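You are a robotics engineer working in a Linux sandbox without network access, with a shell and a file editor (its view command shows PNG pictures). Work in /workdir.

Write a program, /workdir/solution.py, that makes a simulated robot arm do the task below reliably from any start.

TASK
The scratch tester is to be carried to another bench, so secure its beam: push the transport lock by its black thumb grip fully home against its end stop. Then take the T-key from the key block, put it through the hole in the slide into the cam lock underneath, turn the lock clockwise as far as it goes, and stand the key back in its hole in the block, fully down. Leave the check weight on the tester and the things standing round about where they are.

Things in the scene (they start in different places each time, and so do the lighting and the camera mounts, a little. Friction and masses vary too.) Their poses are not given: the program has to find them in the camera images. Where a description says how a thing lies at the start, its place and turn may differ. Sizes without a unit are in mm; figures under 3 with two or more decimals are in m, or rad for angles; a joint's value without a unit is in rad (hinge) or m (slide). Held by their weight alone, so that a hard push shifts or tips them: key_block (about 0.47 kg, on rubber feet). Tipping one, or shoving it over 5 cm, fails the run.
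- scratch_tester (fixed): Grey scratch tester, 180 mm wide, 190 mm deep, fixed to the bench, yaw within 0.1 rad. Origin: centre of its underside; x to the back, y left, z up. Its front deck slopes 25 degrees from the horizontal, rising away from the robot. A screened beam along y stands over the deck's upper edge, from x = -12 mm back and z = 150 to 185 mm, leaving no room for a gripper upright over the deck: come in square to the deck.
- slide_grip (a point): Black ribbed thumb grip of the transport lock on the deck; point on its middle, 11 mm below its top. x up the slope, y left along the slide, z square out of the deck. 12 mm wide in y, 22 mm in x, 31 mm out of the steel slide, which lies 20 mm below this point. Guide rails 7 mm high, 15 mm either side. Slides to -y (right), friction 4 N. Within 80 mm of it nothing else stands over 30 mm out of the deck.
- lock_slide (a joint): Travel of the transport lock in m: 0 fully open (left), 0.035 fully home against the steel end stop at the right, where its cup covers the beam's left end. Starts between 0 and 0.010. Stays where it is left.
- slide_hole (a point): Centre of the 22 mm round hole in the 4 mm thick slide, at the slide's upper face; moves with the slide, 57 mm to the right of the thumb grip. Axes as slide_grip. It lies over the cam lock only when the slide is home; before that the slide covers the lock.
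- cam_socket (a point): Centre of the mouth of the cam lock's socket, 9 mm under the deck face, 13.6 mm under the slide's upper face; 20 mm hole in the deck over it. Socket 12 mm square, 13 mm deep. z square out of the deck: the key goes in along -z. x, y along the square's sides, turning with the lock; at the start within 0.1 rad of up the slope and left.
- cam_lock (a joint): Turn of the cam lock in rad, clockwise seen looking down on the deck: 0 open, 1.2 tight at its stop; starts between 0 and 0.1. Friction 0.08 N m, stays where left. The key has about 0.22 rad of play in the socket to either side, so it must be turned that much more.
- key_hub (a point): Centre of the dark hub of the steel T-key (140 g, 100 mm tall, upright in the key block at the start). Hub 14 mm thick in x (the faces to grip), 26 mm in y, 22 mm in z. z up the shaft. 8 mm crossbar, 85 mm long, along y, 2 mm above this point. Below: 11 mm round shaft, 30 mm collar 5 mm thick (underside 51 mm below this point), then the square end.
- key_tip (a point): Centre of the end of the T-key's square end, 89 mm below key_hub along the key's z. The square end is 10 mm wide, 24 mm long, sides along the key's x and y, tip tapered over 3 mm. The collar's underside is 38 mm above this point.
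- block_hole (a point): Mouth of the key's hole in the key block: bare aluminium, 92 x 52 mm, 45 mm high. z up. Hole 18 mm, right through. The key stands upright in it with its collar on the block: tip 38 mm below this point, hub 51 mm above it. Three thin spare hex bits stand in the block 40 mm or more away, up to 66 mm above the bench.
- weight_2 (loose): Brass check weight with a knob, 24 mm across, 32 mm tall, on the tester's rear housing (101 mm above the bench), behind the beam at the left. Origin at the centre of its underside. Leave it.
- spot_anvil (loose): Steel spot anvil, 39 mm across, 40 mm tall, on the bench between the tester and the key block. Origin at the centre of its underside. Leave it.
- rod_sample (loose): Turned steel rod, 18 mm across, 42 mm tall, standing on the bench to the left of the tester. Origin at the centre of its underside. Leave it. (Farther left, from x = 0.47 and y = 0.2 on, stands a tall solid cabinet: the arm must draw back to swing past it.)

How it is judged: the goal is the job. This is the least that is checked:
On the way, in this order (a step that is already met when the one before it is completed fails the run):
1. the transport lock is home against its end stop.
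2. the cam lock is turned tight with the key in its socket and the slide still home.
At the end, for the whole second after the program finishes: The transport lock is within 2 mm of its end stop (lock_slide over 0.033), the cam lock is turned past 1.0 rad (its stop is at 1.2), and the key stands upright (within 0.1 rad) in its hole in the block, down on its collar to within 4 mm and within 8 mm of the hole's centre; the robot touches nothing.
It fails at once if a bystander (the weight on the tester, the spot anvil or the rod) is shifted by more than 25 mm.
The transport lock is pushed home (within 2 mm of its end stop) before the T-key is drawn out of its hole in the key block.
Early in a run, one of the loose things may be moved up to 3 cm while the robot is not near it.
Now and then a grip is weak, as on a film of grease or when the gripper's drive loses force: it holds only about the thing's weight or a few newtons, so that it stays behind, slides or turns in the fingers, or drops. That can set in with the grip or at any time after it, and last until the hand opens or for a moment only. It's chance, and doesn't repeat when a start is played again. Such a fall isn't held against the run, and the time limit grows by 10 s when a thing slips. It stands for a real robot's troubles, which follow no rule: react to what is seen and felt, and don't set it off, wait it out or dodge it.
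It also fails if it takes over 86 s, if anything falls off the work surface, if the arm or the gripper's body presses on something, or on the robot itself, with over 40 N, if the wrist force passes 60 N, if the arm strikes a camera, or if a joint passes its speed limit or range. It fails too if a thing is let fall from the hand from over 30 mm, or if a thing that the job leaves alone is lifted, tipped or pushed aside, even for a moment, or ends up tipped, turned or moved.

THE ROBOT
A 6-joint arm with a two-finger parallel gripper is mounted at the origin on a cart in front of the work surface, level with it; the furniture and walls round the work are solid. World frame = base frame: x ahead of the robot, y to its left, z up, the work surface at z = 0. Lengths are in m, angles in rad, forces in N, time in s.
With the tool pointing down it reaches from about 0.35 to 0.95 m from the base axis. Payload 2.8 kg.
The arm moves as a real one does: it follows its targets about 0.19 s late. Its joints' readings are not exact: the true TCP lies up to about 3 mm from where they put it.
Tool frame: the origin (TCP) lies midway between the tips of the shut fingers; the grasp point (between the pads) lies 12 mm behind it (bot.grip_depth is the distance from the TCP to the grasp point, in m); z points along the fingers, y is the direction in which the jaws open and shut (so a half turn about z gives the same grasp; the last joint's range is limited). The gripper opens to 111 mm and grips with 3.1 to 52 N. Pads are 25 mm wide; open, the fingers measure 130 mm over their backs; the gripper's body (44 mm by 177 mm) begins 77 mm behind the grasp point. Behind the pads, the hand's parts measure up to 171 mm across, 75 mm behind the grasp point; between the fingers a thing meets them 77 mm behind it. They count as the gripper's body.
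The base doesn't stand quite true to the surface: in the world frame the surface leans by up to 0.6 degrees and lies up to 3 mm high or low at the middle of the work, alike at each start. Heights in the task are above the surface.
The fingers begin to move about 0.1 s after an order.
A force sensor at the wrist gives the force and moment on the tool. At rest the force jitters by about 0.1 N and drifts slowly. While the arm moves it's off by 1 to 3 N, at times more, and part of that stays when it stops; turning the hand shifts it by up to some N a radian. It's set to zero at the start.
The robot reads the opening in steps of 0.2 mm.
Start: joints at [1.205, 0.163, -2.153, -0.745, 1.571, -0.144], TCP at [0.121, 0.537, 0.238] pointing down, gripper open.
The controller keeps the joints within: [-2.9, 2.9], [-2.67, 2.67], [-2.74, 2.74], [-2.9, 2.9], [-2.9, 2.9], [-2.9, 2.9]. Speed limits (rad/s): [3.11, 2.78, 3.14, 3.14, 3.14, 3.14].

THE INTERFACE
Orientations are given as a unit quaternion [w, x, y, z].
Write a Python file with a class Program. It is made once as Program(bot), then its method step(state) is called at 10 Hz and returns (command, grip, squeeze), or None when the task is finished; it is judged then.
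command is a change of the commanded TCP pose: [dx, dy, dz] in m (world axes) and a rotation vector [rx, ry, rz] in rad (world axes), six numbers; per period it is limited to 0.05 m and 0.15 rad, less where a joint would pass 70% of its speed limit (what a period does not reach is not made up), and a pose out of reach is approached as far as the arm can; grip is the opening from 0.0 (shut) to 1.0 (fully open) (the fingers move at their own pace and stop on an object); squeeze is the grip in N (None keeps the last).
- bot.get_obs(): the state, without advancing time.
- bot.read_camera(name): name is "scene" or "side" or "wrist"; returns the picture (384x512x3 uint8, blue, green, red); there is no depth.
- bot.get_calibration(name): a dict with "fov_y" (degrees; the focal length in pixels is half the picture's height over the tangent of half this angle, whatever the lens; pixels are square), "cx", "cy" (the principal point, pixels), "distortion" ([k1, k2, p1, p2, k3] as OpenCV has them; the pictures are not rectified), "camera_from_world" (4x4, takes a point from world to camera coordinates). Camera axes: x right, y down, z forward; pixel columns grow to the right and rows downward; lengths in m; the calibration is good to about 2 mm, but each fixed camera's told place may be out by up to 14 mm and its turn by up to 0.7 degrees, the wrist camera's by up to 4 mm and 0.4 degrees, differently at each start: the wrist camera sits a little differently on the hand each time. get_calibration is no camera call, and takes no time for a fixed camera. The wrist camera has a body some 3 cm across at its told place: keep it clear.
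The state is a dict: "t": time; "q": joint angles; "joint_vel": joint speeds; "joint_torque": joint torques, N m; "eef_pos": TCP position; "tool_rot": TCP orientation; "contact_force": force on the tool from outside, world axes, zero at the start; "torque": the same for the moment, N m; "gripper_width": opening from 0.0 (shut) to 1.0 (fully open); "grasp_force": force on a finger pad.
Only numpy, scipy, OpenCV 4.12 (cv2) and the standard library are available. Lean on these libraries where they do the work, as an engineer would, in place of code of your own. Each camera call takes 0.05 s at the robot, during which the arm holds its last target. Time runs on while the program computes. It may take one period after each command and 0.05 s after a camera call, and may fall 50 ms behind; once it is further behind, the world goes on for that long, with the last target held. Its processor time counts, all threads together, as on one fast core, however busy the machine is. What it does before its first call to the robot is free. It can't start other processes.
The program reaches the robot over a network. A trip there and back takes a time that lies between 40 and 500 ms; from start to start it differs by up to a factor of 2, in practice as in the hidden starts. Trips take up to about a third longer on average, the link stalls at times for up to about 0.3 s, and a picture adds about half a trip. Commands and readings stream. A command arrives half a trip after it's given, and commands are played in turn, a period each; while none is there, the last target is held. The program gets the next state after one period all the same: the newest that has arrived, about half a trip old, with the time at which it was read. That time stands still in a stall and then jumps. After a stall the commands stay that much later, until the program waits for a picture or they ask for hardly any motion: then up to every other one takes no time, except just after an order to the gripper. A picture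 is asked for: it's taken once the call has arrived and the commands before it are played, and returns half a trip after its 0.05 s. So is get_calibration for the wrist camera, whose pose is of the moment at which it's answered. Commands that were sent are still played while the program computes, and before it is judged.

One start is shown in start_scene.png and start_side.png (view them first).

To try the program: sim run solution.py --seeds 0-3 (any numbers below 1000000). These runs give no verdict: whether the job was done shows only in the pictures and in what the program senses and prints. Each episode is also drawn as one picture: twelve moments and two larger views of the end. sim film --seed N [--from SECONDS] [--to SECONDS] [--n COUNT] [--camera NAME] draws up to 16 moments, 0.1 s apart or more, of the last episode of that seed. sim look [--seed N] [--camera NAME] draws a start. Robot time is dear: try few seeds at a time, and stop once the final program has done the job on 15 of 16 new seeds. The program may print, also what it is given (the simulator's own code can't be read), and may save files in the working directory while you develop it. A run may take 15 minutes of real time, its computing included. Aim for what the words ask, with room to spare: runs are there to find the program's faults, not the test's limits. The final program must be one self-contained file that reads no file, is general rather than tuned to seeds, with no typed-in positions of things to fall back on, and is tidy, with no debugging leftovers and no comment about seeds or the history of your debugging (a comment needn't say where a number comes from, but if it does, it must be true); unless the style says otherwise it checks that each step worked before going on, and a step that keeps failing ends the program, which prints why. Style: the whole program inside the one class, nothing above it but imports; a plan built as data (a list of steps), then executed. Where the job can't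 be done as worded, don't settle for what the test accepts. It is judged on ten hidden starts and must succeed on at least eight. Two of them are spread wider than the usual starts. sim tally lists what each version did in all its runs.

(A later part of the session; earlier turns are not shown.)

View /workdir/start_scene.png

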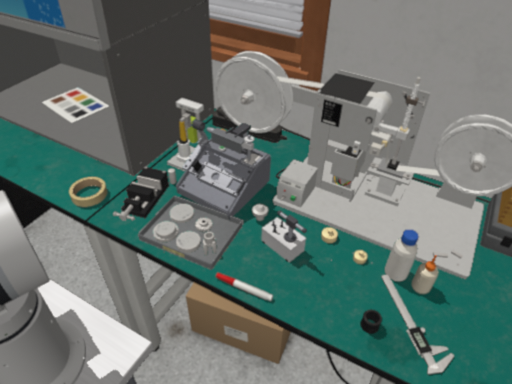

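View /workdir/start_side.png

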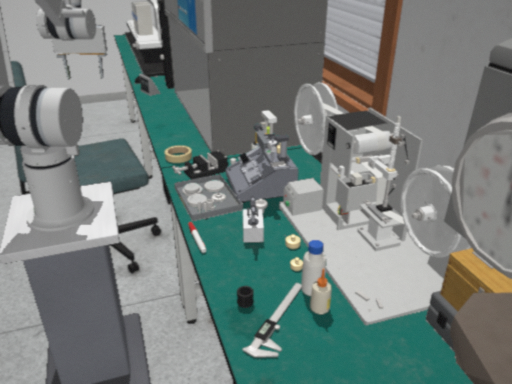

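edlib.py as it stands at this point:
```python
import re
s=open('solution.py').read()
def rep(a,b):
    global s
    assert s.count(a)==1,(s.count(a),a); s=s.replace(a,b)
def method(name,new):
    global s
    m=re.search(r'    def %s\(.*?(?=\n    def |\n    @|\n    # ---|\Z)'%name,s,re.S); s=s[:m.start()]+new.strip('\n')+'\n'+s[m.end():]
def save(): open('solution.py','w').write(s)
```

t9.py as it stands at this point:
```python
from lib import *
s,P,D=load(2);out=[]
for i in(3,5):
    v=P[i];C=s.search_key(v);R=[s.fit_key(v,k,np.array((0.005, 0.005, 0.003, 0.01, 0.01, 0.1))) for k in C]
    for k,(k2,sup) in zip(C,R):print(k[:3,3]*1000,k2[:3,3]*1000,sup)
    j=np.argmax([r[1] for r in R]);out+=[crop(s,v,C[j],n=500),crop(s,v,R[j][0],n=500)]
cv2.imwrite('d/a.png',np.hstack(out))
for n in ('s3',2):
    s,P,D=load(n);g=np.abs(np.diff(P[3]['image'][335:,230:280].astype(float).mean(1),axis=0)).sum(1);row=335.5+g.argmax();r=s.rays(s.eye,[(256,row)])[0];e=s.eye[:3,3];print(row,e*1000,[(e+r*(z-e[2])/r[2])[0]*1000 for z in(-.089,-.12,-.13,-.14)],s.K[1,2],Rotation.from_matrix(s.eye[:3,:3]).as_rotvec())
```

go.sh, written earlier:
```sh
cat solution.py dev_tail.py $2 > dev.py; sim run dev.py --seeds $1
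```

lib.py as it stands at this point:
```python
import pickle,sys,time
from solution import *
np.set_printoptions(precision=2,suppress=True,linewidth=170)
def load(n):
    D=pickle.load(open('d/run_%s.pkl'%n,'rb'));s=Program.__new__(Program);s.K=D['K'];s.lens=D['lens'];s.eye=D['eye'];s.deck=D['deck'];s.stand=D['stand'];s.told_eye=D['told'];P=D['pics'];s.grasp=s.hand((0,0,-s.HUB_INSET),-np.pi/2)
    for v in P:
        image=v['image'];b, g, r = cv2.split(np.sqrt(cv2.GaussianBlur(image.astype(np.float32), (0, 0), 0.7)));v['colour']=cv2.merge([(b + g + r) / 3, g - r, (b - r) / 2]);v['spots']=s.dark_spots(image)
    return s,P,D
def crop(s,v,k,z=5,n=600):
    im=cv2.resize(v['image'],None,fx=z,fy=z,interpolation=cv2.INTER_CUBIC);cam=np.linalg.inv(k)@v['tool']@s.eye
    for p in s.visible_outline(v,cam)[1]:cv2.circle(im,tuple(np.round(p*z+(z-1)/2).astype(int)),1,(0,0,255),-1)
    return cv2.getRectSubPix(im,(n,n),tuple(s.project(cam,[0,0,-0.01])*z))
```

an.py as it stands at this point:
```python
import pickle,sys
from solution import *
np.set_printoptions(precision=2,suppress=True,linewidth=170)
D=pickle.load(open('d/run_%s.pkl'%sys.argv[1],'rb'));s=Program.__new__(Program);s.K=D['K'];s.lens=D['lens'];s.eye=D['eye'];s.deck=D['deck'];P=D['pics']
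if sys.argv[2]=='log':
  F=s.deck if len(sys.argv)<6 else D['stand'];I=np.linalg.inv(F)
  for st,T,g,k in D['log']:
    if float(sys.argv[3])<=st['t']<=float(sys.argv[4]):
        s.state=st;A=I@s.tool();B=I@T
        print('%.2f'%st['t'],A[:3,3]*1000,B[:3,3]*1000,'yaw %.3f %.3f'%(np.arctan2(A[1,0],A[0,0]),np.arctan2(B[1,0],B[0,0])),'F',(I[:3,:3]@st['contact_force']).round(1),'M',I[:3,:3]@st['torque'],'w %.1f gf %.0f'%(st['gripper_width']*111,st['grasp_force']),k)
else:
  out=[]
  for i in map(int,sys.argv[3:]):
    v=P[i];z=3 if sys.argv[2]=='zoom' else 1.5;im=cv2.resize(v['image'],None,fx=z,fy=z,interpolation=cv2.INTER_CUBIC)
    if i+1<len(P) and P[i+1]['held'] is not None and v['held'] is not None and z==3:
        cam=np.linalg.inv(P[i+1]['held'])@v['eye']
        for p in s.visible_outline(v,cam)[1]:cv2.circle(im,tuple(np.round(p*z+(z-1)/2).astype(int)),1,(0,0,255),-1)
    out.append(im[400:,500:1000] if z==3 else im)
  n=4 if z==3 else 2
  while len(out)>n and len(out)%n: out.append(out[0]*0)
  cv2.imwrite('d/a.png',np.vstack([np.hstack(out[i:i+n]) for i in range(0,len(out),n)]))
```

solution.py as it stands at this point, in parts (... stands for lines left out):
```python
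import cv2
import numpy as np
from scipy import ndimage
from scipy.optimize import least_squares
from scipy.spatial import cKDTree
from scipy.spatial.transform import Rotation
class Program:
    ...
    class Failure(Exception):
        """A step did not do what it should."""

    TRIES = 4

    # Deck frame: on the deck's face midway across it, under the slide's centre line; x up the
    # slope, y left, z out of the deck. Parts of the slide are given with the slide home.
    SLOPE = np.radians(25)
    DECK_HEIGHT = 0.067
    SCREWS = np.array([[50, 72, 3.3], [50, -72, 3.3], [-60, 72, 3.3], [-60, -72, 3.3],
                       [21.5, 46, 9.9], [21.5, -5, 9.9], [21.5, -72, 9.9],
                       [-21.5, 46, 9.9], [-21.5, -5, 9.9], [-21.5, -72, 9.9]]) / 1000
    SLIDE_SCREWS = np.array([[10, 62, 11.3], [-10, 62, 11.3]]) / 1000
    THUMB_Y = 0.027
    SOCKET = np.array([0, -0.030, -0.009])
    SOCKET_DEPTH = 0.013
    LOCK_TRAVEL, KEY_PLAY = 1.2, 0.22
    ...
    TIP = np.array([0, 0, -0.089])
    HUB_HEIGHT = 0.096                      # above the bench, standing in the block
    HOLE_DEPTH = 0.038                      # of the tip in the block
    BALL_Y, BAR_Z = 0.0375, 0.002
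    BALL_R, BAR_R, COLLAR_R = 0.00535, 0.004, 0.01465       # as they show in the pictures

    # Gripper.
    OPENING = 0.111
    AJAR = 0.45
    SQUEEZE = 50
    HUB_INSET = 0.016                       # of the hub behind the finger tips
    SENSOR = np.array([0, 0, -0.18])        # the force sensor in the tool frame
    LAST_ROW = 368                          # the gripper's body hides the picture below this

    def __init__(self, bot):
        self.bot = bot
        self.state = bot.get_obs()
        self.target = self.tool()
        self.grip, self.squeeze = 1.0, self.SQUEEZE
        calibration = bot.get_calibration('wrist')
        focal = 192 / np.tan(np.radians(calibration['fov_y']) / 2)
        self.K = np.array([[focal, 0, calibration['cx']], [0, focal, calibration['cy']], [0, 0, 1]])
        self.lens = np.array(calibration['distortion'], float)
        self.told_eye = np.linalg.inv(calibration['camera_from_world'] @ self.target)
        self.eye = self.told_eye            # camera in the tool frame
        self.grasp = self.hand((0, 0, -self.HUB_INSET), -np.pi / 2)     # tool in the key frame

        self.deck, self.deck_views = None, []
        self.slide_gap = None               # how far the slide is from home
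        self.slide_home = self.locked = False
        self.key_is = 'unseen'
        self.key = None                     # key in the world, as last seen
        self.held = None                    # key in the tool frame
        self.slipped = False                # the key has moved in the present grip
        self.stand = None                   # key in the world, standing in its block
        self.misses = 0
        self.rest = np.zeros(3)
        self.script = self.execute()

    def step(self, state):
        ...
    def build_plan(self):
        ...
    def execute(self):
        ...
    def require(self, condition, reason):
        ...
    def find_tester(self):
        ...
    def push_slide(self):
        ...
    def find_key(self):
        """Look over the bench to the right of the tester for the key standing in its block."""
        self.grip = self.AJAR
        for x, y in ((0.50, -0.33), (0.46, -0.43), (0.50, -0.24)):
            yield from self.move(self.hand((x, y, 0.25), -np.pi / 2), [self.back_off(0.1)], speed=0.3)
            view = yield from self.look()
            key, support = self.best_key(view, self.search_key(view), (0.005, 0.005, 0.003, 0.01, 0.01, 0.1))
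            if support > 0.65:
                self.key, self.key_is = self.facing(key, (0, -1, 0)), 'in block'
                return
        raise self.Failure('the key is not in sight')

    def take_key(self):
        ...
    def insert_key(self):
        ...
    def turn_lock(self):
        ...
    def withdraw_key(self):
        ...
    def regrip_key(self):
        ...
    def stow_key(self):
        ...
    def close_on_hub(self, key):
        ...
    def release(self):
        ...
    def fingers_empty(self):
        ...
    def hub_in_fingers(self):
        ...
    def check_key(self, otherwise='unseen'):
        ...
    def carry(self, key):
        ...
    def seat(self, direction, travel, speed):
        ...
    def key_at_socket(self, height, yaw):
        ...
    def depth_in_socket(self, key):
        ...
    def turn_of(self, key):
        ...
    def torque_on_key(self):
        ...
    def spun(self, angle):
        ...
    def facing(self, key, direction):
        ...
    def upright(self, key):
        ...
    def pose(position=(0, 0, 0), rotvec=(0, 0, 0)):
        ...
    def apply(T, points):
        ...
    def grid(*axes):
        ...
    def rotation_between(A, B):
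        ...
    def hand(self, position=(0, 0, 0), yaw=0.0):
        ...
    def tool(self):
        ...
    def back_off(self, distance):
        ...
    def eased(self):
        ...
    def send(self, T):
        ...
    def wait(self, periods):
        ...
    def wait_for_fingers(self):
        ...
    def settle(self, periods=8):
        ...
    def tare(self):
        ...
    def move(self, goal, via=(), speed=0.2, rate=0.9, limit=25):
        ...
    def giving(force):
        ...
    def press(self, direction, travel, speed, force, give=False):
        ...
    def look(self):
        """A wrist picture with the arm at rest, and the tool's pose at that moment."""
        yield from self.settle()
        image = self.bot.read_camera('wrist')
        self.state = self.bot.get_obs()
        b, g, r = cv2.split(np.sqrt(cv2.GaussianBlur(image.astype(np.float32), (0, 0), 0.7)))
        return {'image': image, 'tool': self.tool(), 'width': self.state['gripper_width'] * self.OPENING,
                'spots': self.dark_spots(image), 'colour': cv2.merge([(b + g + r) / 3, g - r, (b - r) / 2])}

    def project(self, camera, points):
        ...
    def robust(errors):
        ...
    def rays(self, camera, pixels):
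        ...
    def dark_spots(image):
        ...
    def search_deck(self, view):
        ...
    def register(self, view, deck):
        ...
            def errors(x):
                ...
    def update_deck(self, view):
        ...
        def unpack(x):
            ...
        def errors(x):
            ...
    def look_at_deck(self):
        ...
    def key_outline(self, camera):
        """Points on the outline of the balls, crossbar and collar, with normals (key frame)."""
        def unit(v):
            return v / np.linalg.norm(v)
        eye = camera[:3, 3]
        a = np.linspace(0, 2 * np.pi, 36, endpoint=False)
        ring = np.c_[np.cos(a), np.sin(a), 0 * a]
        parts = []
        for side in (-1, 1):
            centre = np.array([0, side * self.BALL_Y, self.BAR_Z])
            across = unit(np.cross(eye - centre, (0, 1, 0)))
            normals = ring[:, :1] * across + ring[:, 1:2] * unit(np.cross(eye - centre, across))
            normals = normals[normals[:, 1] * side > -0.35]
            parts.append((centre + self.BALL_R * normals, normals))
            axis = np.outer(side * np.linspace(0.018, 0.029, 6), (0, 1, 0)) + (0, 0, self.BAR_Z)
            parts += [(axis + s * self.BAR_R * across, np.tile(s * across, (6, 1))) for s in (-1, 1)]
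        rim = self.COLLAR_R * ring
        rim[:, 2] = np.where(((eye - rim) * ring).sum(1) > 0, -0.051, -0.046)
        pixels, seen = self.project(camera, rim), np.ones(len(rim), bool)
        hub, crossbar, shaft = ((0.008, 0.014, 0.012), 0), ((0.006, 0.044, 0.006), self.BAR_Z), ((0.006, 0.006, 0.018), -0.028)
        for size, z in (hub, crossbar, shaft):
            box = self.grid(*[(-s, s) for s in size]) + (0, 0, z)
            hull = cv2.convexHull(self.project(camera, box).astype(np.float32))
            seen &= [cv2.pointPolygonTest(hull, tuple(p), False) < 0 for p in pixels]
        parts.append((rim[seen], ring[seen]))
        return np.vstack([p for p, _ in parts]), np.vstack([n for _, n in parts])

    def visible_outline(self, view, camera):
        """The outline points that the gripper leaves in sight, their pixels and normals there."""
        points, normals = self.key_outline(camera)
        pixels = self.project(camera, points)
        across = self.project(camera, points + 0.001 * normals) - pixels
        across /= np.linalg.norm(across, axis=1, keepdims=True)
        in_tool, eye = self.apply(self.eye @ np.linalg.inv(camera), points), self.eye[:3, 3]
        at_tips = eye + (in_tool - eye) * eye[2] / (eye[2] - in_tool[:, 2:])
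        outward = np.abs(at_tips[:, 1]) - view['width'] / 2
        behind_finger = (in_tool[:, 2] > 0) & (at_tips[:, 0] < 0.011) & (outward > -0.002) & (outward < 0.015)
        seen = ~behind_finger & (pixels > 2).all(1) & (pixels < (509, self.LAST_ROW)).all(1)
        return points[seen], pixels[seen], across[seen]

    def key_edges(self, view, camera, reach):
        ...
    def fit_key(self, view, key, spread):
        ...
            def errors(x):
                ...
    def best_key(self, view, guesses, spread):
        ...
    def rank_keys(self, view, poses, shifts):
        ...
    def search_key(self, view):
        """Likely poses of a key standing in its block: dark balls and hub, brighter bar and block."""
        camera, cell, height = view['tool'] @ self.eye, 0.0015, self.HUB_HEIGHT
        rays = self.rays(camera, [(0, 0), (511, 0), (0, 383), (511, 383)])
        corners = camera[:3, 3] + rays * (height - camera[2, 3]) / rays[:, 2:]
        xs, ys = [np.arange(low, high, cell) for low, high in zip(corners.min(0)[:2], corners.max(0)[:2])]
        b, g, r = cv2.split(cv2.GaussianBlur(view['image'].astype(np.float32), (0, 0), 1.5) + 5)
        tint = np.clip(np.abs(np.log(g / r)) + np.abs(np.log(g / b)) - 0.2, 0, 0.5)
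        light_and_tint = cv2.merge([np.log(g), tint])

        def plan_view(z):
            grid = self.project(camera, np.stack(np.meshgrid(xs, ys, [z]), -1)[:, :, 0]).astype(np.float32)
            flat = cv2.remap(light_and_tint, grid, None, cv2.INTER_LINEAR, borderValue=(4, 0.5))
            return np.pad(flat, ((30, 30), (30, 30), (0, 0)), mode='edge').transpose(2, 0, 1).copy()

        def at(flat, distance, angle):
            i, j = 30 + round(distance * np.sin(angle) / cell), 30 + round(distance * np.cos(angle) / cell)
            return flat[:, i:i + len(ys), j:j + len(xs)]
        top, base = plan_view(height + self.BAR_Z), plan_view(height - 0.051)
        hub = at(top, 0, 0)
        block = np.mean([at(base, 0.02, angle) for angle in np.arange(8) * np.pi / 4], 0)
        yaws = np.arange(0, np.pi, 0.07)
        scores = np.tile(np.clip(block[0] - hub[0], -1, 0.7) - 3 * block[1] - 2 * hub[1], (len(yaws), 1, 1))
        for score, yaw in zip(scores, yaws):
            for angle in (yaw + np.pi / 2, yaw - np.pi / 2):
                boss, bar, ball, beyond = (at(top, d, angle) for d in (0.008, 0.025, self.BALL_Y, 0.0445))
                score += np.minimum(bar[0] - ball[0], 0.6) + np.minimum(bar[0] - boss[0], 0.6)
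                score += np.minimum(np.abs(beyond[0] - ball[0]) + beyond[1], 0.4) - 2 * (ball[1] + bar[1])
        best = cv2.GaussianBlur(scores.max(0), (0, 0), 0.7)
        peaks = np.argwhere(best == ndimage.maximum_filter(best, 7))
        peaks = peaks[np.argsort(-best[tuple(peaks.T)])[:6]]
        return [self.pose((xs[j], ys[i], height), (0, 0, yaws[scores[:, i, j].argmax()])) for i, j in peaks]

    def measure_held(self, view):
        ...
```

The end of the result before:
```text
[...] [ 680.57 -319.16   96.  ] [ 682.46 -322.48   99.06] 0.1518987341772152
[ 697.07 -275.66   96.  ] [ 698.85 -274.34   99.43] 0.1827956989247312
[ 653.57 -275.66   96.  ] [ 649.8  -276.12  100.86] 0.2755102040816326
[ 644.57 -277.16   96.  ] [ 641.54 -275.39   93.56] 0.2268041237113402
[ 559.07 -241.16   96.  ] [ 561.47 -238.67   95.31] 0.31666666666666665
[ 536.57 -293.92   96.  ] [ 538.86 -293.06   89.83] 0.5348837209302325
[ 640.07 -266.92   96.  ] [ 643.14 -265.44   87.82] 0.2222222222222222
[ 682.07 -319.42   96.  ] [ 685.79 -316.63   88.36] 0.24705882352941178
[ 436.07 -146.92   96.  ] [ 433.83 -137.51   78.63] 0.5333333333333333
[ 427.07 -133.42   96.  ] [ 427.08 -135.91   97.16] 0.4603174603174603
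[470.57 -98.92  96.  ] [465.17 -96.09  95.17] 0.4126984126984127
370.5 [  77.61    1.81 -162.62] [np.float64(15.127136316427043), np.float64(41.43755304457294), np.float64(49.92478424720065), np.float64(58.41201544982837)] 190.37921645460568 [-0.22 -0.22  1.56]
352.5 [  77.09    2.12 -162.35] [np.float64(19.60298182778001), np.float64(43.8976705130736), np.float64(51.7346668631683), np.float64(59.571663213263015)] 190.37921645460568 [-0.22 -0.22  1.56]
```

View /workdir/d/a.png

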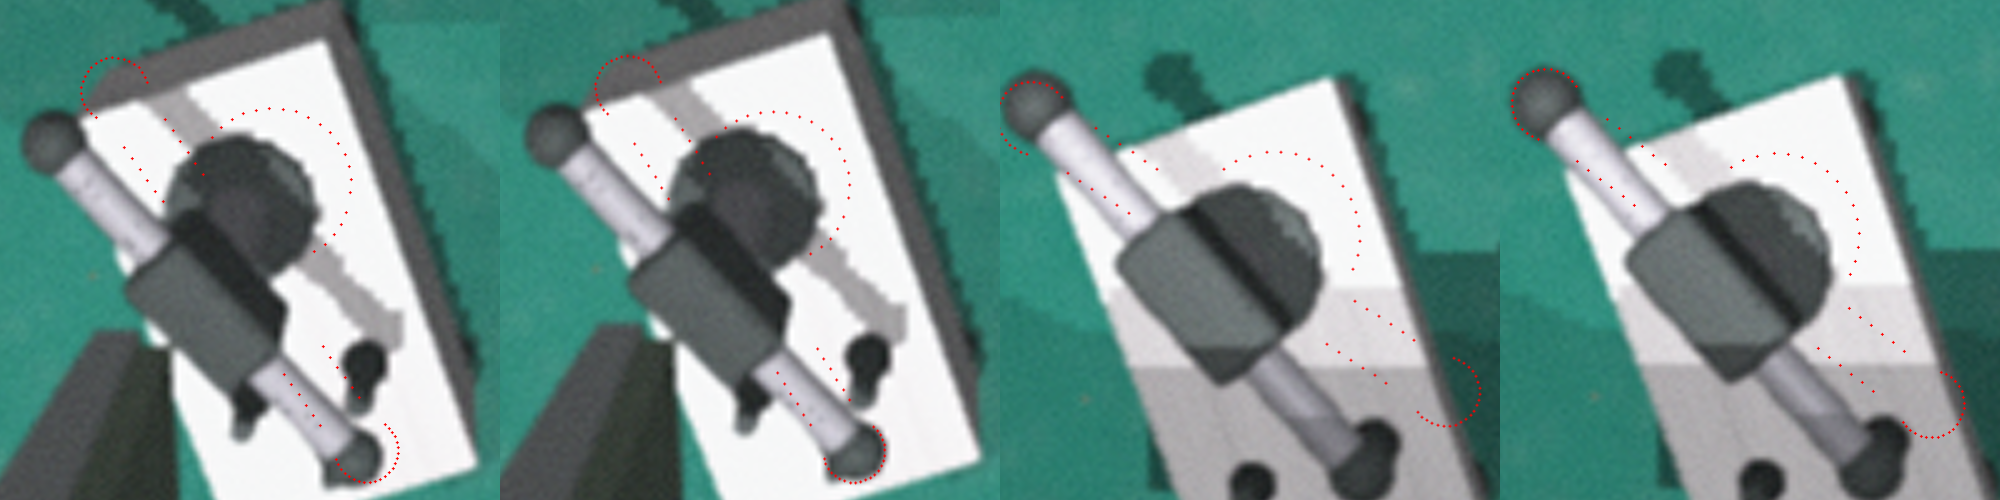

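```bash
cd /workdir; cat > ed3.py <<'E'
from edlib import *
rep("    LAST_ROW = 368                          # the gripper's body hides the picture below this\n","")
rep("(509, self.LAST_ROW)","(509, view['last_row'])")
rep("""        return {'image': image, 'tool': self.tool(), 'width': self.state['gripper_width'] * self.OPENING,
                'spots': self.dark_spots(image), 'colour': cv2.merge([(b + g + r) / 3, g - r, (b - r) / 2])}
""","""        colour = cv2.merge([(b + g + r) / 3, g - r, (b - r) / 2])
        if self.last_row is None:
            self.last_row = self.body_row(colour) - 3
        return {'image': image, 'colour': colour, 'spots': self.dark_spots(image), 'tool': self.tool(),
                'width': self.state['gripper_width'] * self.OPENING}

    @staticmethod
    def body_row(colour):
        \"\"\"The row below which the gripper's body fills the picture.\"\"\"
        edge = np.median(np.linalg.norm(colour[329:, 130:380] - colour[325:-4, 130:380], axis=2), axis=1)
        return 327 + edge.argmax() if edge.max() > 0.8 else 381
""")
rep("view['last_row']","self.last_row")
rep("        self.grasp = ","        self.last_row = None                # of the picture, above the gripper's body\n        self.grasp = ")
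rep("""        peaks = peaks[np.argsort(-best[tuple(peaks.T)])[:6]]
        return [self.pose((xs[j], ys[i], height), (0, 0, yaws[scores[:, i, j].argmax()])) for i, j in peaks]
""","""        poses = [self.pose((xs[j], ys[i], height), (0, 0, yaws[scores[:, i, j].argmax()] + turn))
                 for i, j in peaks[np.argsort(-best[tuple(peaks.T)])[:4]] for turn in np.arange(-0.35, 0.36, 0.07)]
        return self.rank_keys(view, poses, self.grid(*[np.arange(-0.009, 0.01, 0.0015)] * 2, [0]))
""")
rep("""        rim = self.COLLAR_R""","""            corner = np.array([0, side * 0.0115, 0.0095])
            normal = side * unit(np.cross(eye - corner, (1, 0, 0)))
            if normal[1] * side > 0 and normal[2] > 0:
                edge = np.outer(np.linspace(-0.0045, 0.0045, 8), (1, 0, 0)) + corner + 0.0015 * normal
                parts.append((edge, np.tile(normal, (8, 1))))
        rim = self.COLLAR_R""")
rep("outline of the balls, crossbar and collar","outline of the balls, crossbar, hub's ends and collar")
save()
E
python3 ed3.py; sed -i "s/^    return s,P,D/    s.last_row=s.body_row(P[0]['colour'])-3\n    return s,P,D/" lib.py; sed -i "s/s.deck=D\['deck'\];P=/s.deck=D['deck'];s.last_row=368;P=/" an.py
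cat > t9.py <<'E'
from lib import *
out=[]
for n,idx in ((2,(3,4,5)),('s3',(3,4,7,15))):
  s,P,D=load(n);print('row',[s.body_row(v['colour']) for v in P])
  for i in idx:
    v=P[i];t=time.time();C=s.search_key(v);R=[s.fit_key(v,k,np.array((0.005, 0.005, 0.004, 0.01, 0.01, 0.1))) for k in C]
    j=np.argmax([r[1] for r in R]);print(n,i,R[j][0][:3,3]*1000,np.array([r[1] for r in R]),time.time()-t);out+=[crop(s,v,R[j][0],n=500)]
for i in (4,5,9,10,11,12,13):
    v=P[i];k,sup=s.fit_key(v,D['stand'] if i==4 else v['tool']@P[i+1]['held'],np.array([.002,.002,.002,.05,.01,.01]));cam=np.linalg.inv(k)@v['tool']@s.eye
    p,e,n,_=s.key_edges(v,cam,2.5);m=(p[:,2]>.009);print(i,sup,((e-s.project(cam,p))*n).sum(1)[m],s.apply(np.linalg.inv(v['tool'])@k,s.TIP)*1000)
out.append(crop(s,v,k,n=500))
cv2.imwrite('d/a.png',np.vstack([np.hstack(out[:4]),np.hstack(out[4:])]))
E
python3 t9.py
```

View /workdir/d/a.png

```text
row [np.int64(352), np.int64(352), np.int64(342), np.int64(352), np.int64(353), np.int64(353), np.int64(352), np.int64(353), np.int64(353), np.int64(352), np.int64(352), np.int64(353), np.int64(352), np.int64(353), np.int64(353)]
2 3 [ 544.03 -286.18   89.55] [1.   1.   1.   0.59 0.61] 0.2406923770904541
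2 4 [ 668.32 -355.41  110.97] [0.25 0.24 0.28 0.27 0.29] 0.1866135597229004
2 5 [ 543.56 -287.83   90.78] [0.95 0.95 0.95 0.53 0.51] 0.19911623001098633
row [np.int64(370), np.int64(371), np.int64(343), np.int64(371), np.int64(371), np.int64(371), np.int64(371), np.int64(371), np.int64(371), np.int64(371), np.int64(371), np.int64(370), np.int64(371), np.int64(370), np.int64(371), np.int64(371)]
s3 3 [ 508.31 -380.16   95.57] [0.96 0.95 0.63 0.9  0.61] 0.20440149307250977
s3 4 [ 508.12 -379.55   98.39] [0.97 0.98 0.46 0.43 0.39] 0.15903830528259277
s3 7 [ 508.79 -379.76   98.77] [0.94 0.94 0.54 0.47 0.57] 0.18217849731445312
s3 15 [ 509.24 -380.72   97.95] [0.98 0.98 0.47 0.62 0.53] 0.18044686317443848
4 0.9591836734693877 [ 0.25 -0.25 -0.25  0.    0.    0.   -0.75] [-1.87 -1.23 93.4 ]
5 1.0 [-0.25  0.   -0.25 -0.25  0.    0.    0.   -0.25] [ 0.11  0.11 73.17]
9 1.0 [0. 0. 0. 0. 0. 0. 0. 0.] [-0.69 -0.07 73.59]
10 0.9879518072289156 [ 0.    0.    0.   -0.25 -0.25 -0.25 -0.25  0.  ] [-0.62 -0.13 73.77]
11 0.9746835443037974 [ 0.5  -0.25 -0.5   0.   -0.5  -0.5  -0.25 -0.5 ] [-3.07 -0.07 73.58]
12 0.975 [ 0.    0.   -0.25 -0.5   0.    0.    0.75 -0.25] [-1.96 -0.54 73.12]
13 0.9506172839506173 [-0.75  0.    0.    0.    0.    0.    0.   -0.75] [-2.05  0.11 73.41]
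```

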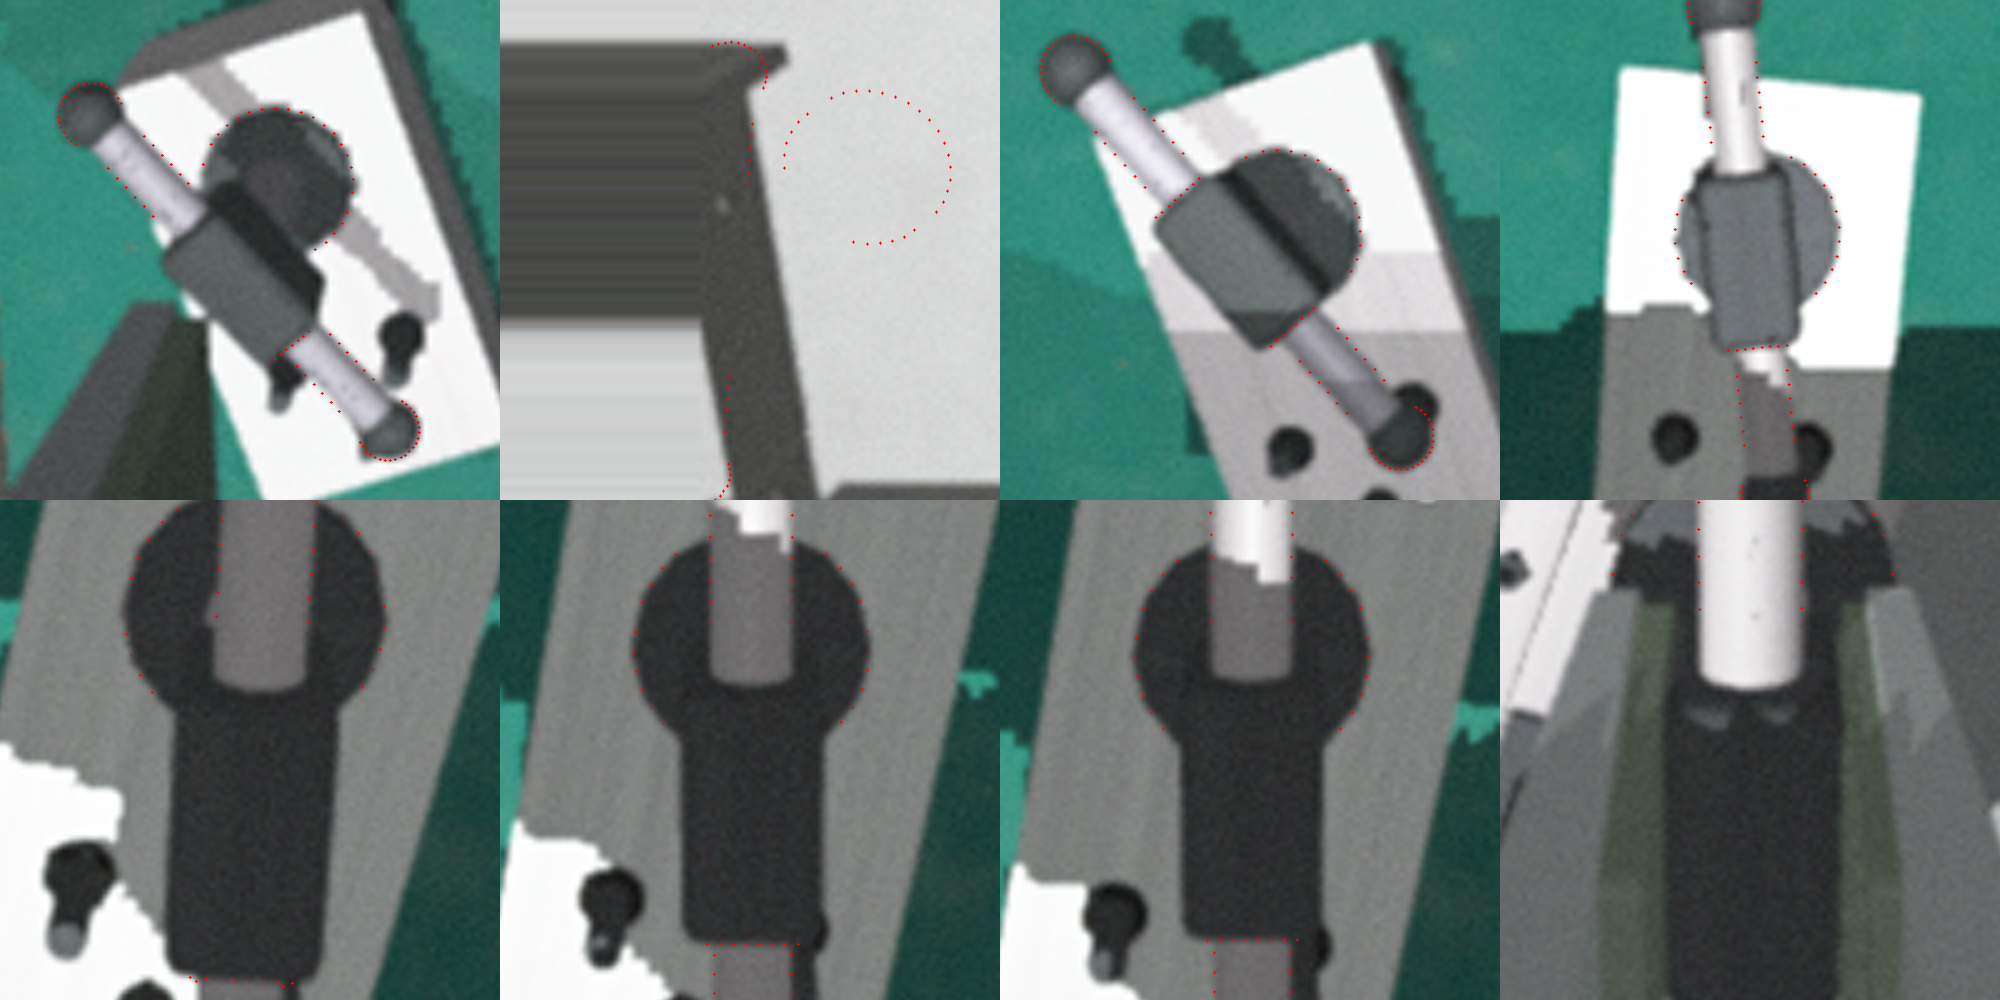

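```bash
cd /workdir; sed -i 's/DECK_HEIGHT = 0.067/DECK_HEIGHT = 0.064/; s/if support > 0.65:/if support > 0.72:/; s/self.require(support > 0.6, .the key is not where/self.require(support > 0.7, '"'"'the key is not where/' solution.py; sh go.sh 4-7
```

```text
seed 4: ran (48.83 s, 0.48 s of it while the program computed)
  peaks (forces smoothed over 0.04 s; joint_speed as a share of its limit): {'wrist_N': 19.52, 'joint_speed': 0.48}
  printed:
       deck n 10 gap 25.3 [609.799 -45.826  58.605] eye [-0.    -0.001 -0.   ]
    4.4 s: find tester: done
       deck n 10 gap 25.6 [610.006 -44.199  60.36 ] eye [-0.967 -0.441  0.007]
       deck n 8 gap 0.9 [610.032 -44.241  60.339] eye [-0.921 -0.364 -0.085]
    14.2 s: push slide: done
       key pic 3 [ 543.953 -286.24    89.893] sup 1.00
    16.7 s: find key: done
       key pic 4 [ 542.25  -287.566   93.315] sup 0.94
       held pic 5 hub [  0.    0.3 -15.5] tip [ 0.   0.1 73.5] sup 0.97 gf 50  depth -21.8 turn 0.83
    23.1 s: take key: done
       held pic 6 hub [  0.2   0.3 -15.7] tip [ 0.4  0.3 73.3] sup 0.94 gf 50  depth -26.8 turn 0.05
       deck n 9 gap 0.3 [610.118 -44.357  60.147] eye [-0.795 -0.106  0.08 ]
       held pic 7 hub [  0.6   0.3 -16.1] tip [-0.1  0.6 72.9] sup 0.88 gf 50  depth 13.5 turn 0.05
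    30.5 s: insert key: done
       held pic 8 hub [  0.4   0.4 -15.7] tip [ 0.6 -0.9 73.3] sup 0.97 gf 50  depth 12.8 turn 1.67
    34.8 s: turn lock: done
       held pic 9 hub [  0.2   0.3 -15.4] tip [ 0.7  0.5 73.6] sup 0.92 gf 50  depth -28.7 turn 1.20
    37.7 s: withdraw key: done
       held pic 10 hub [  0.2   0.3 -15.4] tip [ 0.1  0.3 73.6] sup 0.97 gf 50  depth -23.2 turn 0.83
       key pic 11 [ 543.426 -288.158   93.604] sup 0.91
    47.5 s: stow key: done
    The beam is secured and the key is back in its block.
    tag 3 deck [ 0.61  -0.044  0.06 ] stand (array([ 0.542, -0.288,  0.093]), np.float64(0.7))
seed 5: ran (54.73 s, 0.46 s of it while the program computed)
  peaks (forces smoothed over 0.04 s; joint_speed as a share of its limit): {'wrist_N': 22.99, 'joint_speed': 0.47}
  printed:
       deck n 10 gap 26.0 [617.291 -42.095  59.614] eye [-0. -0. -0.]
    4.4 s: find tester: done
       deck n 10 gap 26.4 [618.396 -38.14   61.461] eye [-2.973 -1.37   0.012]
       deck n 8 gap 0.7 [618.796 -38.12   61.411] eye [-2.263 -1.036  0.252]
    14.3 s: push slide: done
       key pic 3 [ 528.779 -372.103   91.692] sup 0.97
    16.8 s: find key: done
       key pic 4 [ 528.498 -372.608   95.682] sup 0.90
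       held pic 5 hub [ -1.1   0.4 -14.2] tip [-0.8  0.3 74.8] sup 0.91 gf 35  depth -33.5 turn 1.14
    23.1 s: take key: done
       held pic 6 hub [ -1.    0.4 -14.4] tip [-2.7 -3.9 74.5] sup 0.91 gf 35  depth -26.9 turn 0.05
       deck n 9 gap 0.3 [618.881 -38.01   61.285] eye [-2.445 -1.301  0.303]
       !! grasp force 29.2 50.0 13.7
       held pic 7 hub [ -0.4   0.3 -19. ] tip [-4.9 -3.9 69.8] sup 0.88 gf 50  depth 1.9 turn 0.05
       held pic 8 hub [ -0.8   0.4 -19.1] tip [-8.1 -0.2 69.6] sup 0.94 gf 50  depth -29.5 turn 0.05
    31.1 s: insert key: the key did not enter the socket
       held pic 9 hub [ -0.7   0.4 -19.4] tip [-8.4  0.3 69.3] sup 0.95 gf 50  depth -26.9 turn 0.05
       deck n 8 gap 0.4 [618.196 -37.949  62.731] eye [-2.452 -1.365 -1.229]
       held pic 10 hub [ -0.7   0.4 -20.8] tip [-8.7  0.3 67.9] sup 0.78 gf 50  depth 13.8 turn 0.05
    36.6 s: insert key: done
       held pic 11 hub [ -0.9   0.4 -20.5] tip [-9.   1.5 68.2] sup 0.89 gf 50  depth 11.7 turn 1.72
    41.3 s: turn lock: done
       held pic 12 hub [ -1.    0.5 -20.4] tip [-8.4  0.9 68.3] sup 0.86 gf 50  depth -28.6 turn 1.20
    44.2 s: withdraw key: done
       held pic 13 hub [ -0.7   0.3 -20.8] tip [-8.6  0.5 67.9] sup 0.90 gf 50  depth -34.5 turn 1.15
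       key pic 14 [ 528.903 -372.223   94.926] sup 1.00
    53.4 s: stow key: done
    The beam is secured and the key is back in its block.
    tag 3 deck [ 0.618 -0.038  0.063] stand (array([ 0.528, -0.373,  0.096]), np.float64(0.43))
seed 6: ran (48.13 s, 0.54 s of it while the program computed)
  peaks (forces smoothed over 0.04 s; joint_speed as a share of its limit): {'wrist_N': 21.66, 'joint_speed': 0.51}
  printed:
       deck n 10 gap 26.5 [601.246 -50.975  63.691] eye [-0. -0.  0.]
    4.4 s: find tester: done
       deck n 10 gap 26.5 [602.162 -50.632  65.601] eye [-0.126 -1.195 -0.01 ]
       deck n 8 gap 0.6 [602.185 -50.485  65.609] eye [ 0.145 -1.535  0.083]
    14.5 s: push slide: done
       key pic 3 [ 427.273 -297.135   94.936] sup 0.97
    16.8 s: find key: done
       key pic 4 [ 428.834 -298.254   98.568] sup 0.97
       held pic 5 hub [ -0.3   0.4 -15.4] tip [-0.6 -0.1 73.6] sup 0.99 gf 50  depth -72.0 turn 1.64
    22.7 s: take key: done
       held pic 6 hub [ -0.2   0.4 -15.6] tip [-0.4 -0.2 73.4] sup 1.00 gf 50  depth -26.8 turn 0.05
       deck n 9 gap 0.4 [602.28  -50.559  65.372] eye [ 0.208 -1.345  0.319]
       held pic 7 hub [  0.    0.4 -15.6] tip [-0.9 -0.1 73.4] sup 0.97 gf 50  depth 13.5 turn 0.05
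    30.0 s: insert key: done
       held pic 8 hub [ -0.3   0.4 -15.5] tip [-0.1 -1.1 73.5] sup 0.97 gf 50  depth 12.3 turn 1.68
    34.5 s: turn lock: done
       held pic 9 hub [ -0.2   0.4 -15.3] tip [-0.4  0.  73.7] sup 0.99 gf 50  depth -27.9 turn 1.20
    37.2 s: withdraw key: done
       held pic 10 hub [ -0.3   0.4 -15.1] tip [-1.1 -0.  73.9] sup 0.99 gf 50  depth -73.0 turn 1.64
       key pic 11 [ 429.772 -299.378   98.826] sup 0.92
    46.8 s: stow key: done
    The beam is secured and the key is back in its block.
    tag 3 deck [ 0.602 -0.051  0.065] stand (array([ 0.429, -0.298,  0.099]), np.float64(-0.1))
seed 7: ran (51.22 s, 0.5 s of it while the program computed)
  peaks (forces smoothed over 0.04 s; joint_speed as a share of its limit): {'wrist_N': 17.42, 'joint_speed': 0.48}
  printed:
       deck n 9 gap 25.5 [607.595 -35.358  62.58 ] eye [-0. -0.  0.]
    4.5 s: find tester: done
       deck n 10 gap 26.1 [607.502 -34.927  63.863] eye [-0.504  0.102  0.006]
       deck n 8 gap 0.8 [607.773 -35.12   63.855] eye [-0.172  0.81  -0.014]
    14.9 s: push slide: done
       key pic 3 [ 415.052 -325.46    93.019] sup 0.97
    17.5 s: find key: done
       key pic 4 [ 416.266 -326.124   97.006] sup 0.94
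       held pic 5 hub [ -0.5   0.2 -15.7] tip [-0.6 -0.3 73.3] sup 0.99 gf 50  depth -75.8 turn 1.66
    24.0 s: take key: done
       held pic 6 hub [ -0.4   0.1 -15.8] tip [-0.4 -0.4 73.2] sup 0.99 gf 50  depth -26.6 turn 0.05
       deck n 9 gap 0.3 [607.76  -35.161  63.896] eye [-0.142  0.897 -0.119]
       held pic 7 hub [ -0.4   0.2 -15.9] tip [-1.  -0.4 73.1] sup 0.95 gf 50  depth 13.9 turn 0.05
    32.4 s: insert key: done
       held pic 8 hub [ -0.5   0.2 -15.7] tip [-0.7 -0.8 73.3] sup 0.96 gf 50  depth 11.7 turn 1.72
    37.2 s: turn lock: done
       held pic 9 hub [ -0.4   0.2 -15.8] tip [-0.2 -0.3 73.2] sup 0.92 gf 50  depth -28.9 turn 1.20
    40.0 s: withdraw key: done
       held pic 10 hub [ -0.5   0.2 -15.7] tip [-0.6 -0.3 73.3] sup 0.99 gf 50  depth -76.2 turn 1.66
       key pic 11 [ 417.206 -326.939   97.022] sup 0.95
    49.9 s: stow key: done
    The beam is secured and the key is back in its block.
    tag 3 deck [ 0.608 -0.035  0.064] stand (array([ 0.416, -0.326,  0.097]), np.float64(-0.16))
seed 4 drawn, picture: /workdir/pics/film_14_4.png
seed 5 drawn, picture: /workdir/pics/film_14_5.png
seed 6 drawn, picture: /workdir/pics/film_14_6.png
seed 7 drawn, picture: /workdir/pics/film_14_7.png
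4 run
```

```bash
cd /workdir; sed -i "s/s.tag='%d'%len(.*/s.tag='%d'%abs(bot.get_calibration('scene')['camera_from_world'][0,3]*1e5)/" dev_tail.py; sim film --seed 5 --from 20 --to 31 --n 12 --camera wrist
```

View /workdir/pics/film_14_5.png

```text
picture: /workdir/pics/part_0_5.png
```

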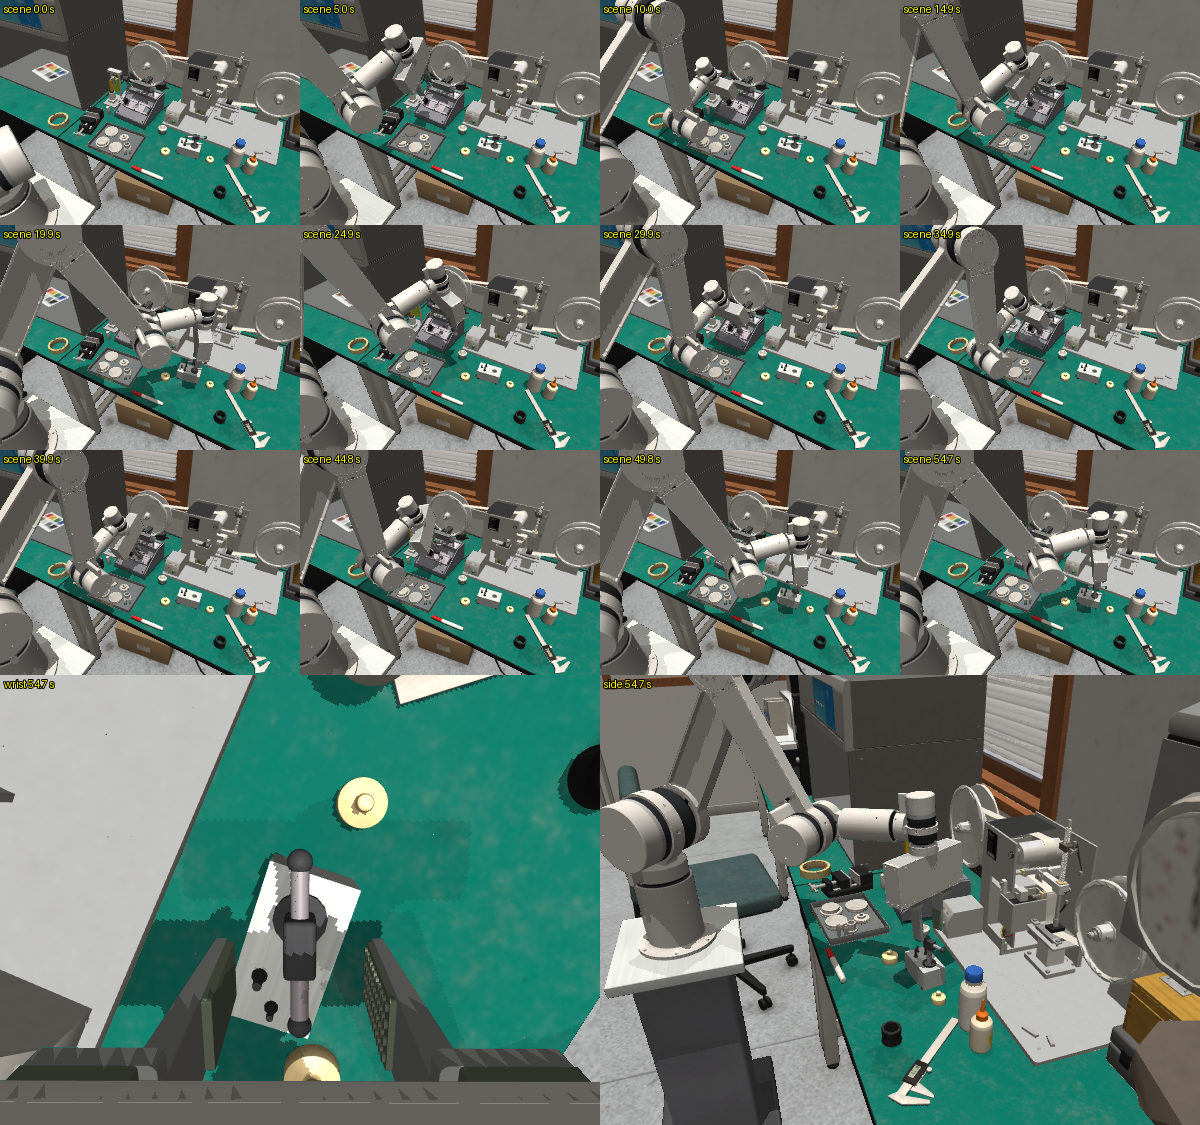

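```bash
cd /workdir; cat > x_pivot.py <<'E'

_Dev=Program
class Program(_Dev):
    def build_plan(s): return [s.find_tester,s.push_slide,s.find_key,s.exp]
    def exp(s):
        s.grip=1.;k=s.upright(s.key)
        yield from s.move(s.pose((0,0,.05))@k@s.grasp)
        v=yield from s.look(); k,sup=s.best_key(v,[s.key],(0.005, 0.005, 0.004, 0.01, 0.01, 0.1)); k=s.stand=s.upright(k)
        G=k@s.hand((0,0,.002-.006),0)
        yield from s.move(s.pose((0,0,.05))@G); yield from s.move(G,speed=.08); yield from s.settle()
        s.grip=0;s.squeeze=3.5
        yield from s.wait(8); print('w',s.state['gripper_width']*111,s.state['grasp_force'])
        yield from s.move(s.pose((0,0,.07))@G,speed=.08)
        B=s.apply(s.target,(0,0,-.006));G=s.target
        for a in (0,.25,.5,0,-.5,0):
            yield from s.move(s.pose(B,a*k[:3,1])@s.pose(-B)@G,rate=.5); yield from s.wait(5)
            v=yield from s.look()
            poses=[s.pose(B)@s.pose(rotvec=t*k[:3,1])@s.pose(-k[:3,3]-[0,0,.002])@k for t in np.arange(-.7,.7,.07)]
            kk,sup=s.best_key(v,s.rank_keys(v,poses,s.grid(*[np.arange(-.006,.007,.002)]*3)),(.003,.003,.003,.03,.1,.03))
            print('hand',a,'key',s.rotation_between(k,kk)@k[:3,1],sup,'w',s.state['gripper_width']*111,s.state['grasp_force'])
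        yield from s.move(s.pose((-.02,.12,-.045))@G)
        s.grip=1; yield from s.wait(12)
        yield from s.move(s.hand((.5,-.22,.25),-np.pi/2)); yield from s.look()
        yield from s.move(s.hand((.5,-.22,.15),-np.pi/2)); yield from s.look()
E
sh go.sh 8 x_pivot.py
```

```text
seed 8: ran (44.36 s, 1.32 s of it while the program computed)
  peaks (forces smoothed over 0.04 s; joint_speed as a share of its limit): {'wrist_N': 17.33, 'joint_speed': 0.49}
  printed:
       deck n 10 gap 31.2 [592.83  -35.755  62.43 ] eye [0.    0.001 0.   ]
    4.7 s: find tester: done
       deck n 10 gap 31.4 [592.228 -35.802  63.545] eye [ 0.13   0.325 -0.001]
       deck n 8 gap 0.8 [592.595 -35.862  63.967] eye [ 1.17   1.291 -0.184]
    14.7 s: push slide: done
       key pic 3 [ 436.264 -323.96    93.224] sup 0.95
    17.2 s: find key: done
       key pic 4 [ 437.03  -324.545   96.539] sup 0.96
    w 79.14652126892574 3.5000105782819446
       key pic 5 [ 436.617 -324.602  166.942] sup 0.85
    hand 0 key 0.012636615155101701 0.8532110091743119 w 79.14652126892574 3.4999954781960696
       key pic 6 [ 435.982 -324.271  166.246] sup 0.84
    hand 0.25 key 0.06035410037342366 0.8362068965517241 w 79.14652126892574 3.5000728763407096
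       key pic 7 [ 436.848 -324.424  167.388] sup 0.82
    hand 0.5 key 0.08717605482040339 0.8189655172413793 w 79.14652126892574 3.499916171422228
       key pic 8 [ 437.207 -324.28   166.88 ] sup 0.86
    hand 0 key -0.07686482550436419 0.8558558558558559 w 79.14652126892574 3.5000088840024546
       key pic 9 [ 437.181 -324.477  169.69 ] sup 0.76
    hand -0.5 key -0.07129867804269449 0.7647058823529411 w 79.14652126892574 3.5001756934798323
       key pic 10 [ 436.946 -324.288  167.157] sup 0.86
    hand 0 key 0.07681856157798349 0.8598130841121495 w 79.14652126892574 3.499840011354536
    43.0 s: exp: done
    The beam is secured and the key is back in its block.
    tag 42486 deck [ 0.593 -0.036  0.064] stand (array([ 0.437, -0.325,  0.097]), np.float64(0.03))
seed 8 drawn, picture: /workdir/pics/film_15_8.png
1 run
```

```bash
cd /workdir; python3 an.py 42486 pics 5 7 11 12
```

View /workdir/d/a.png

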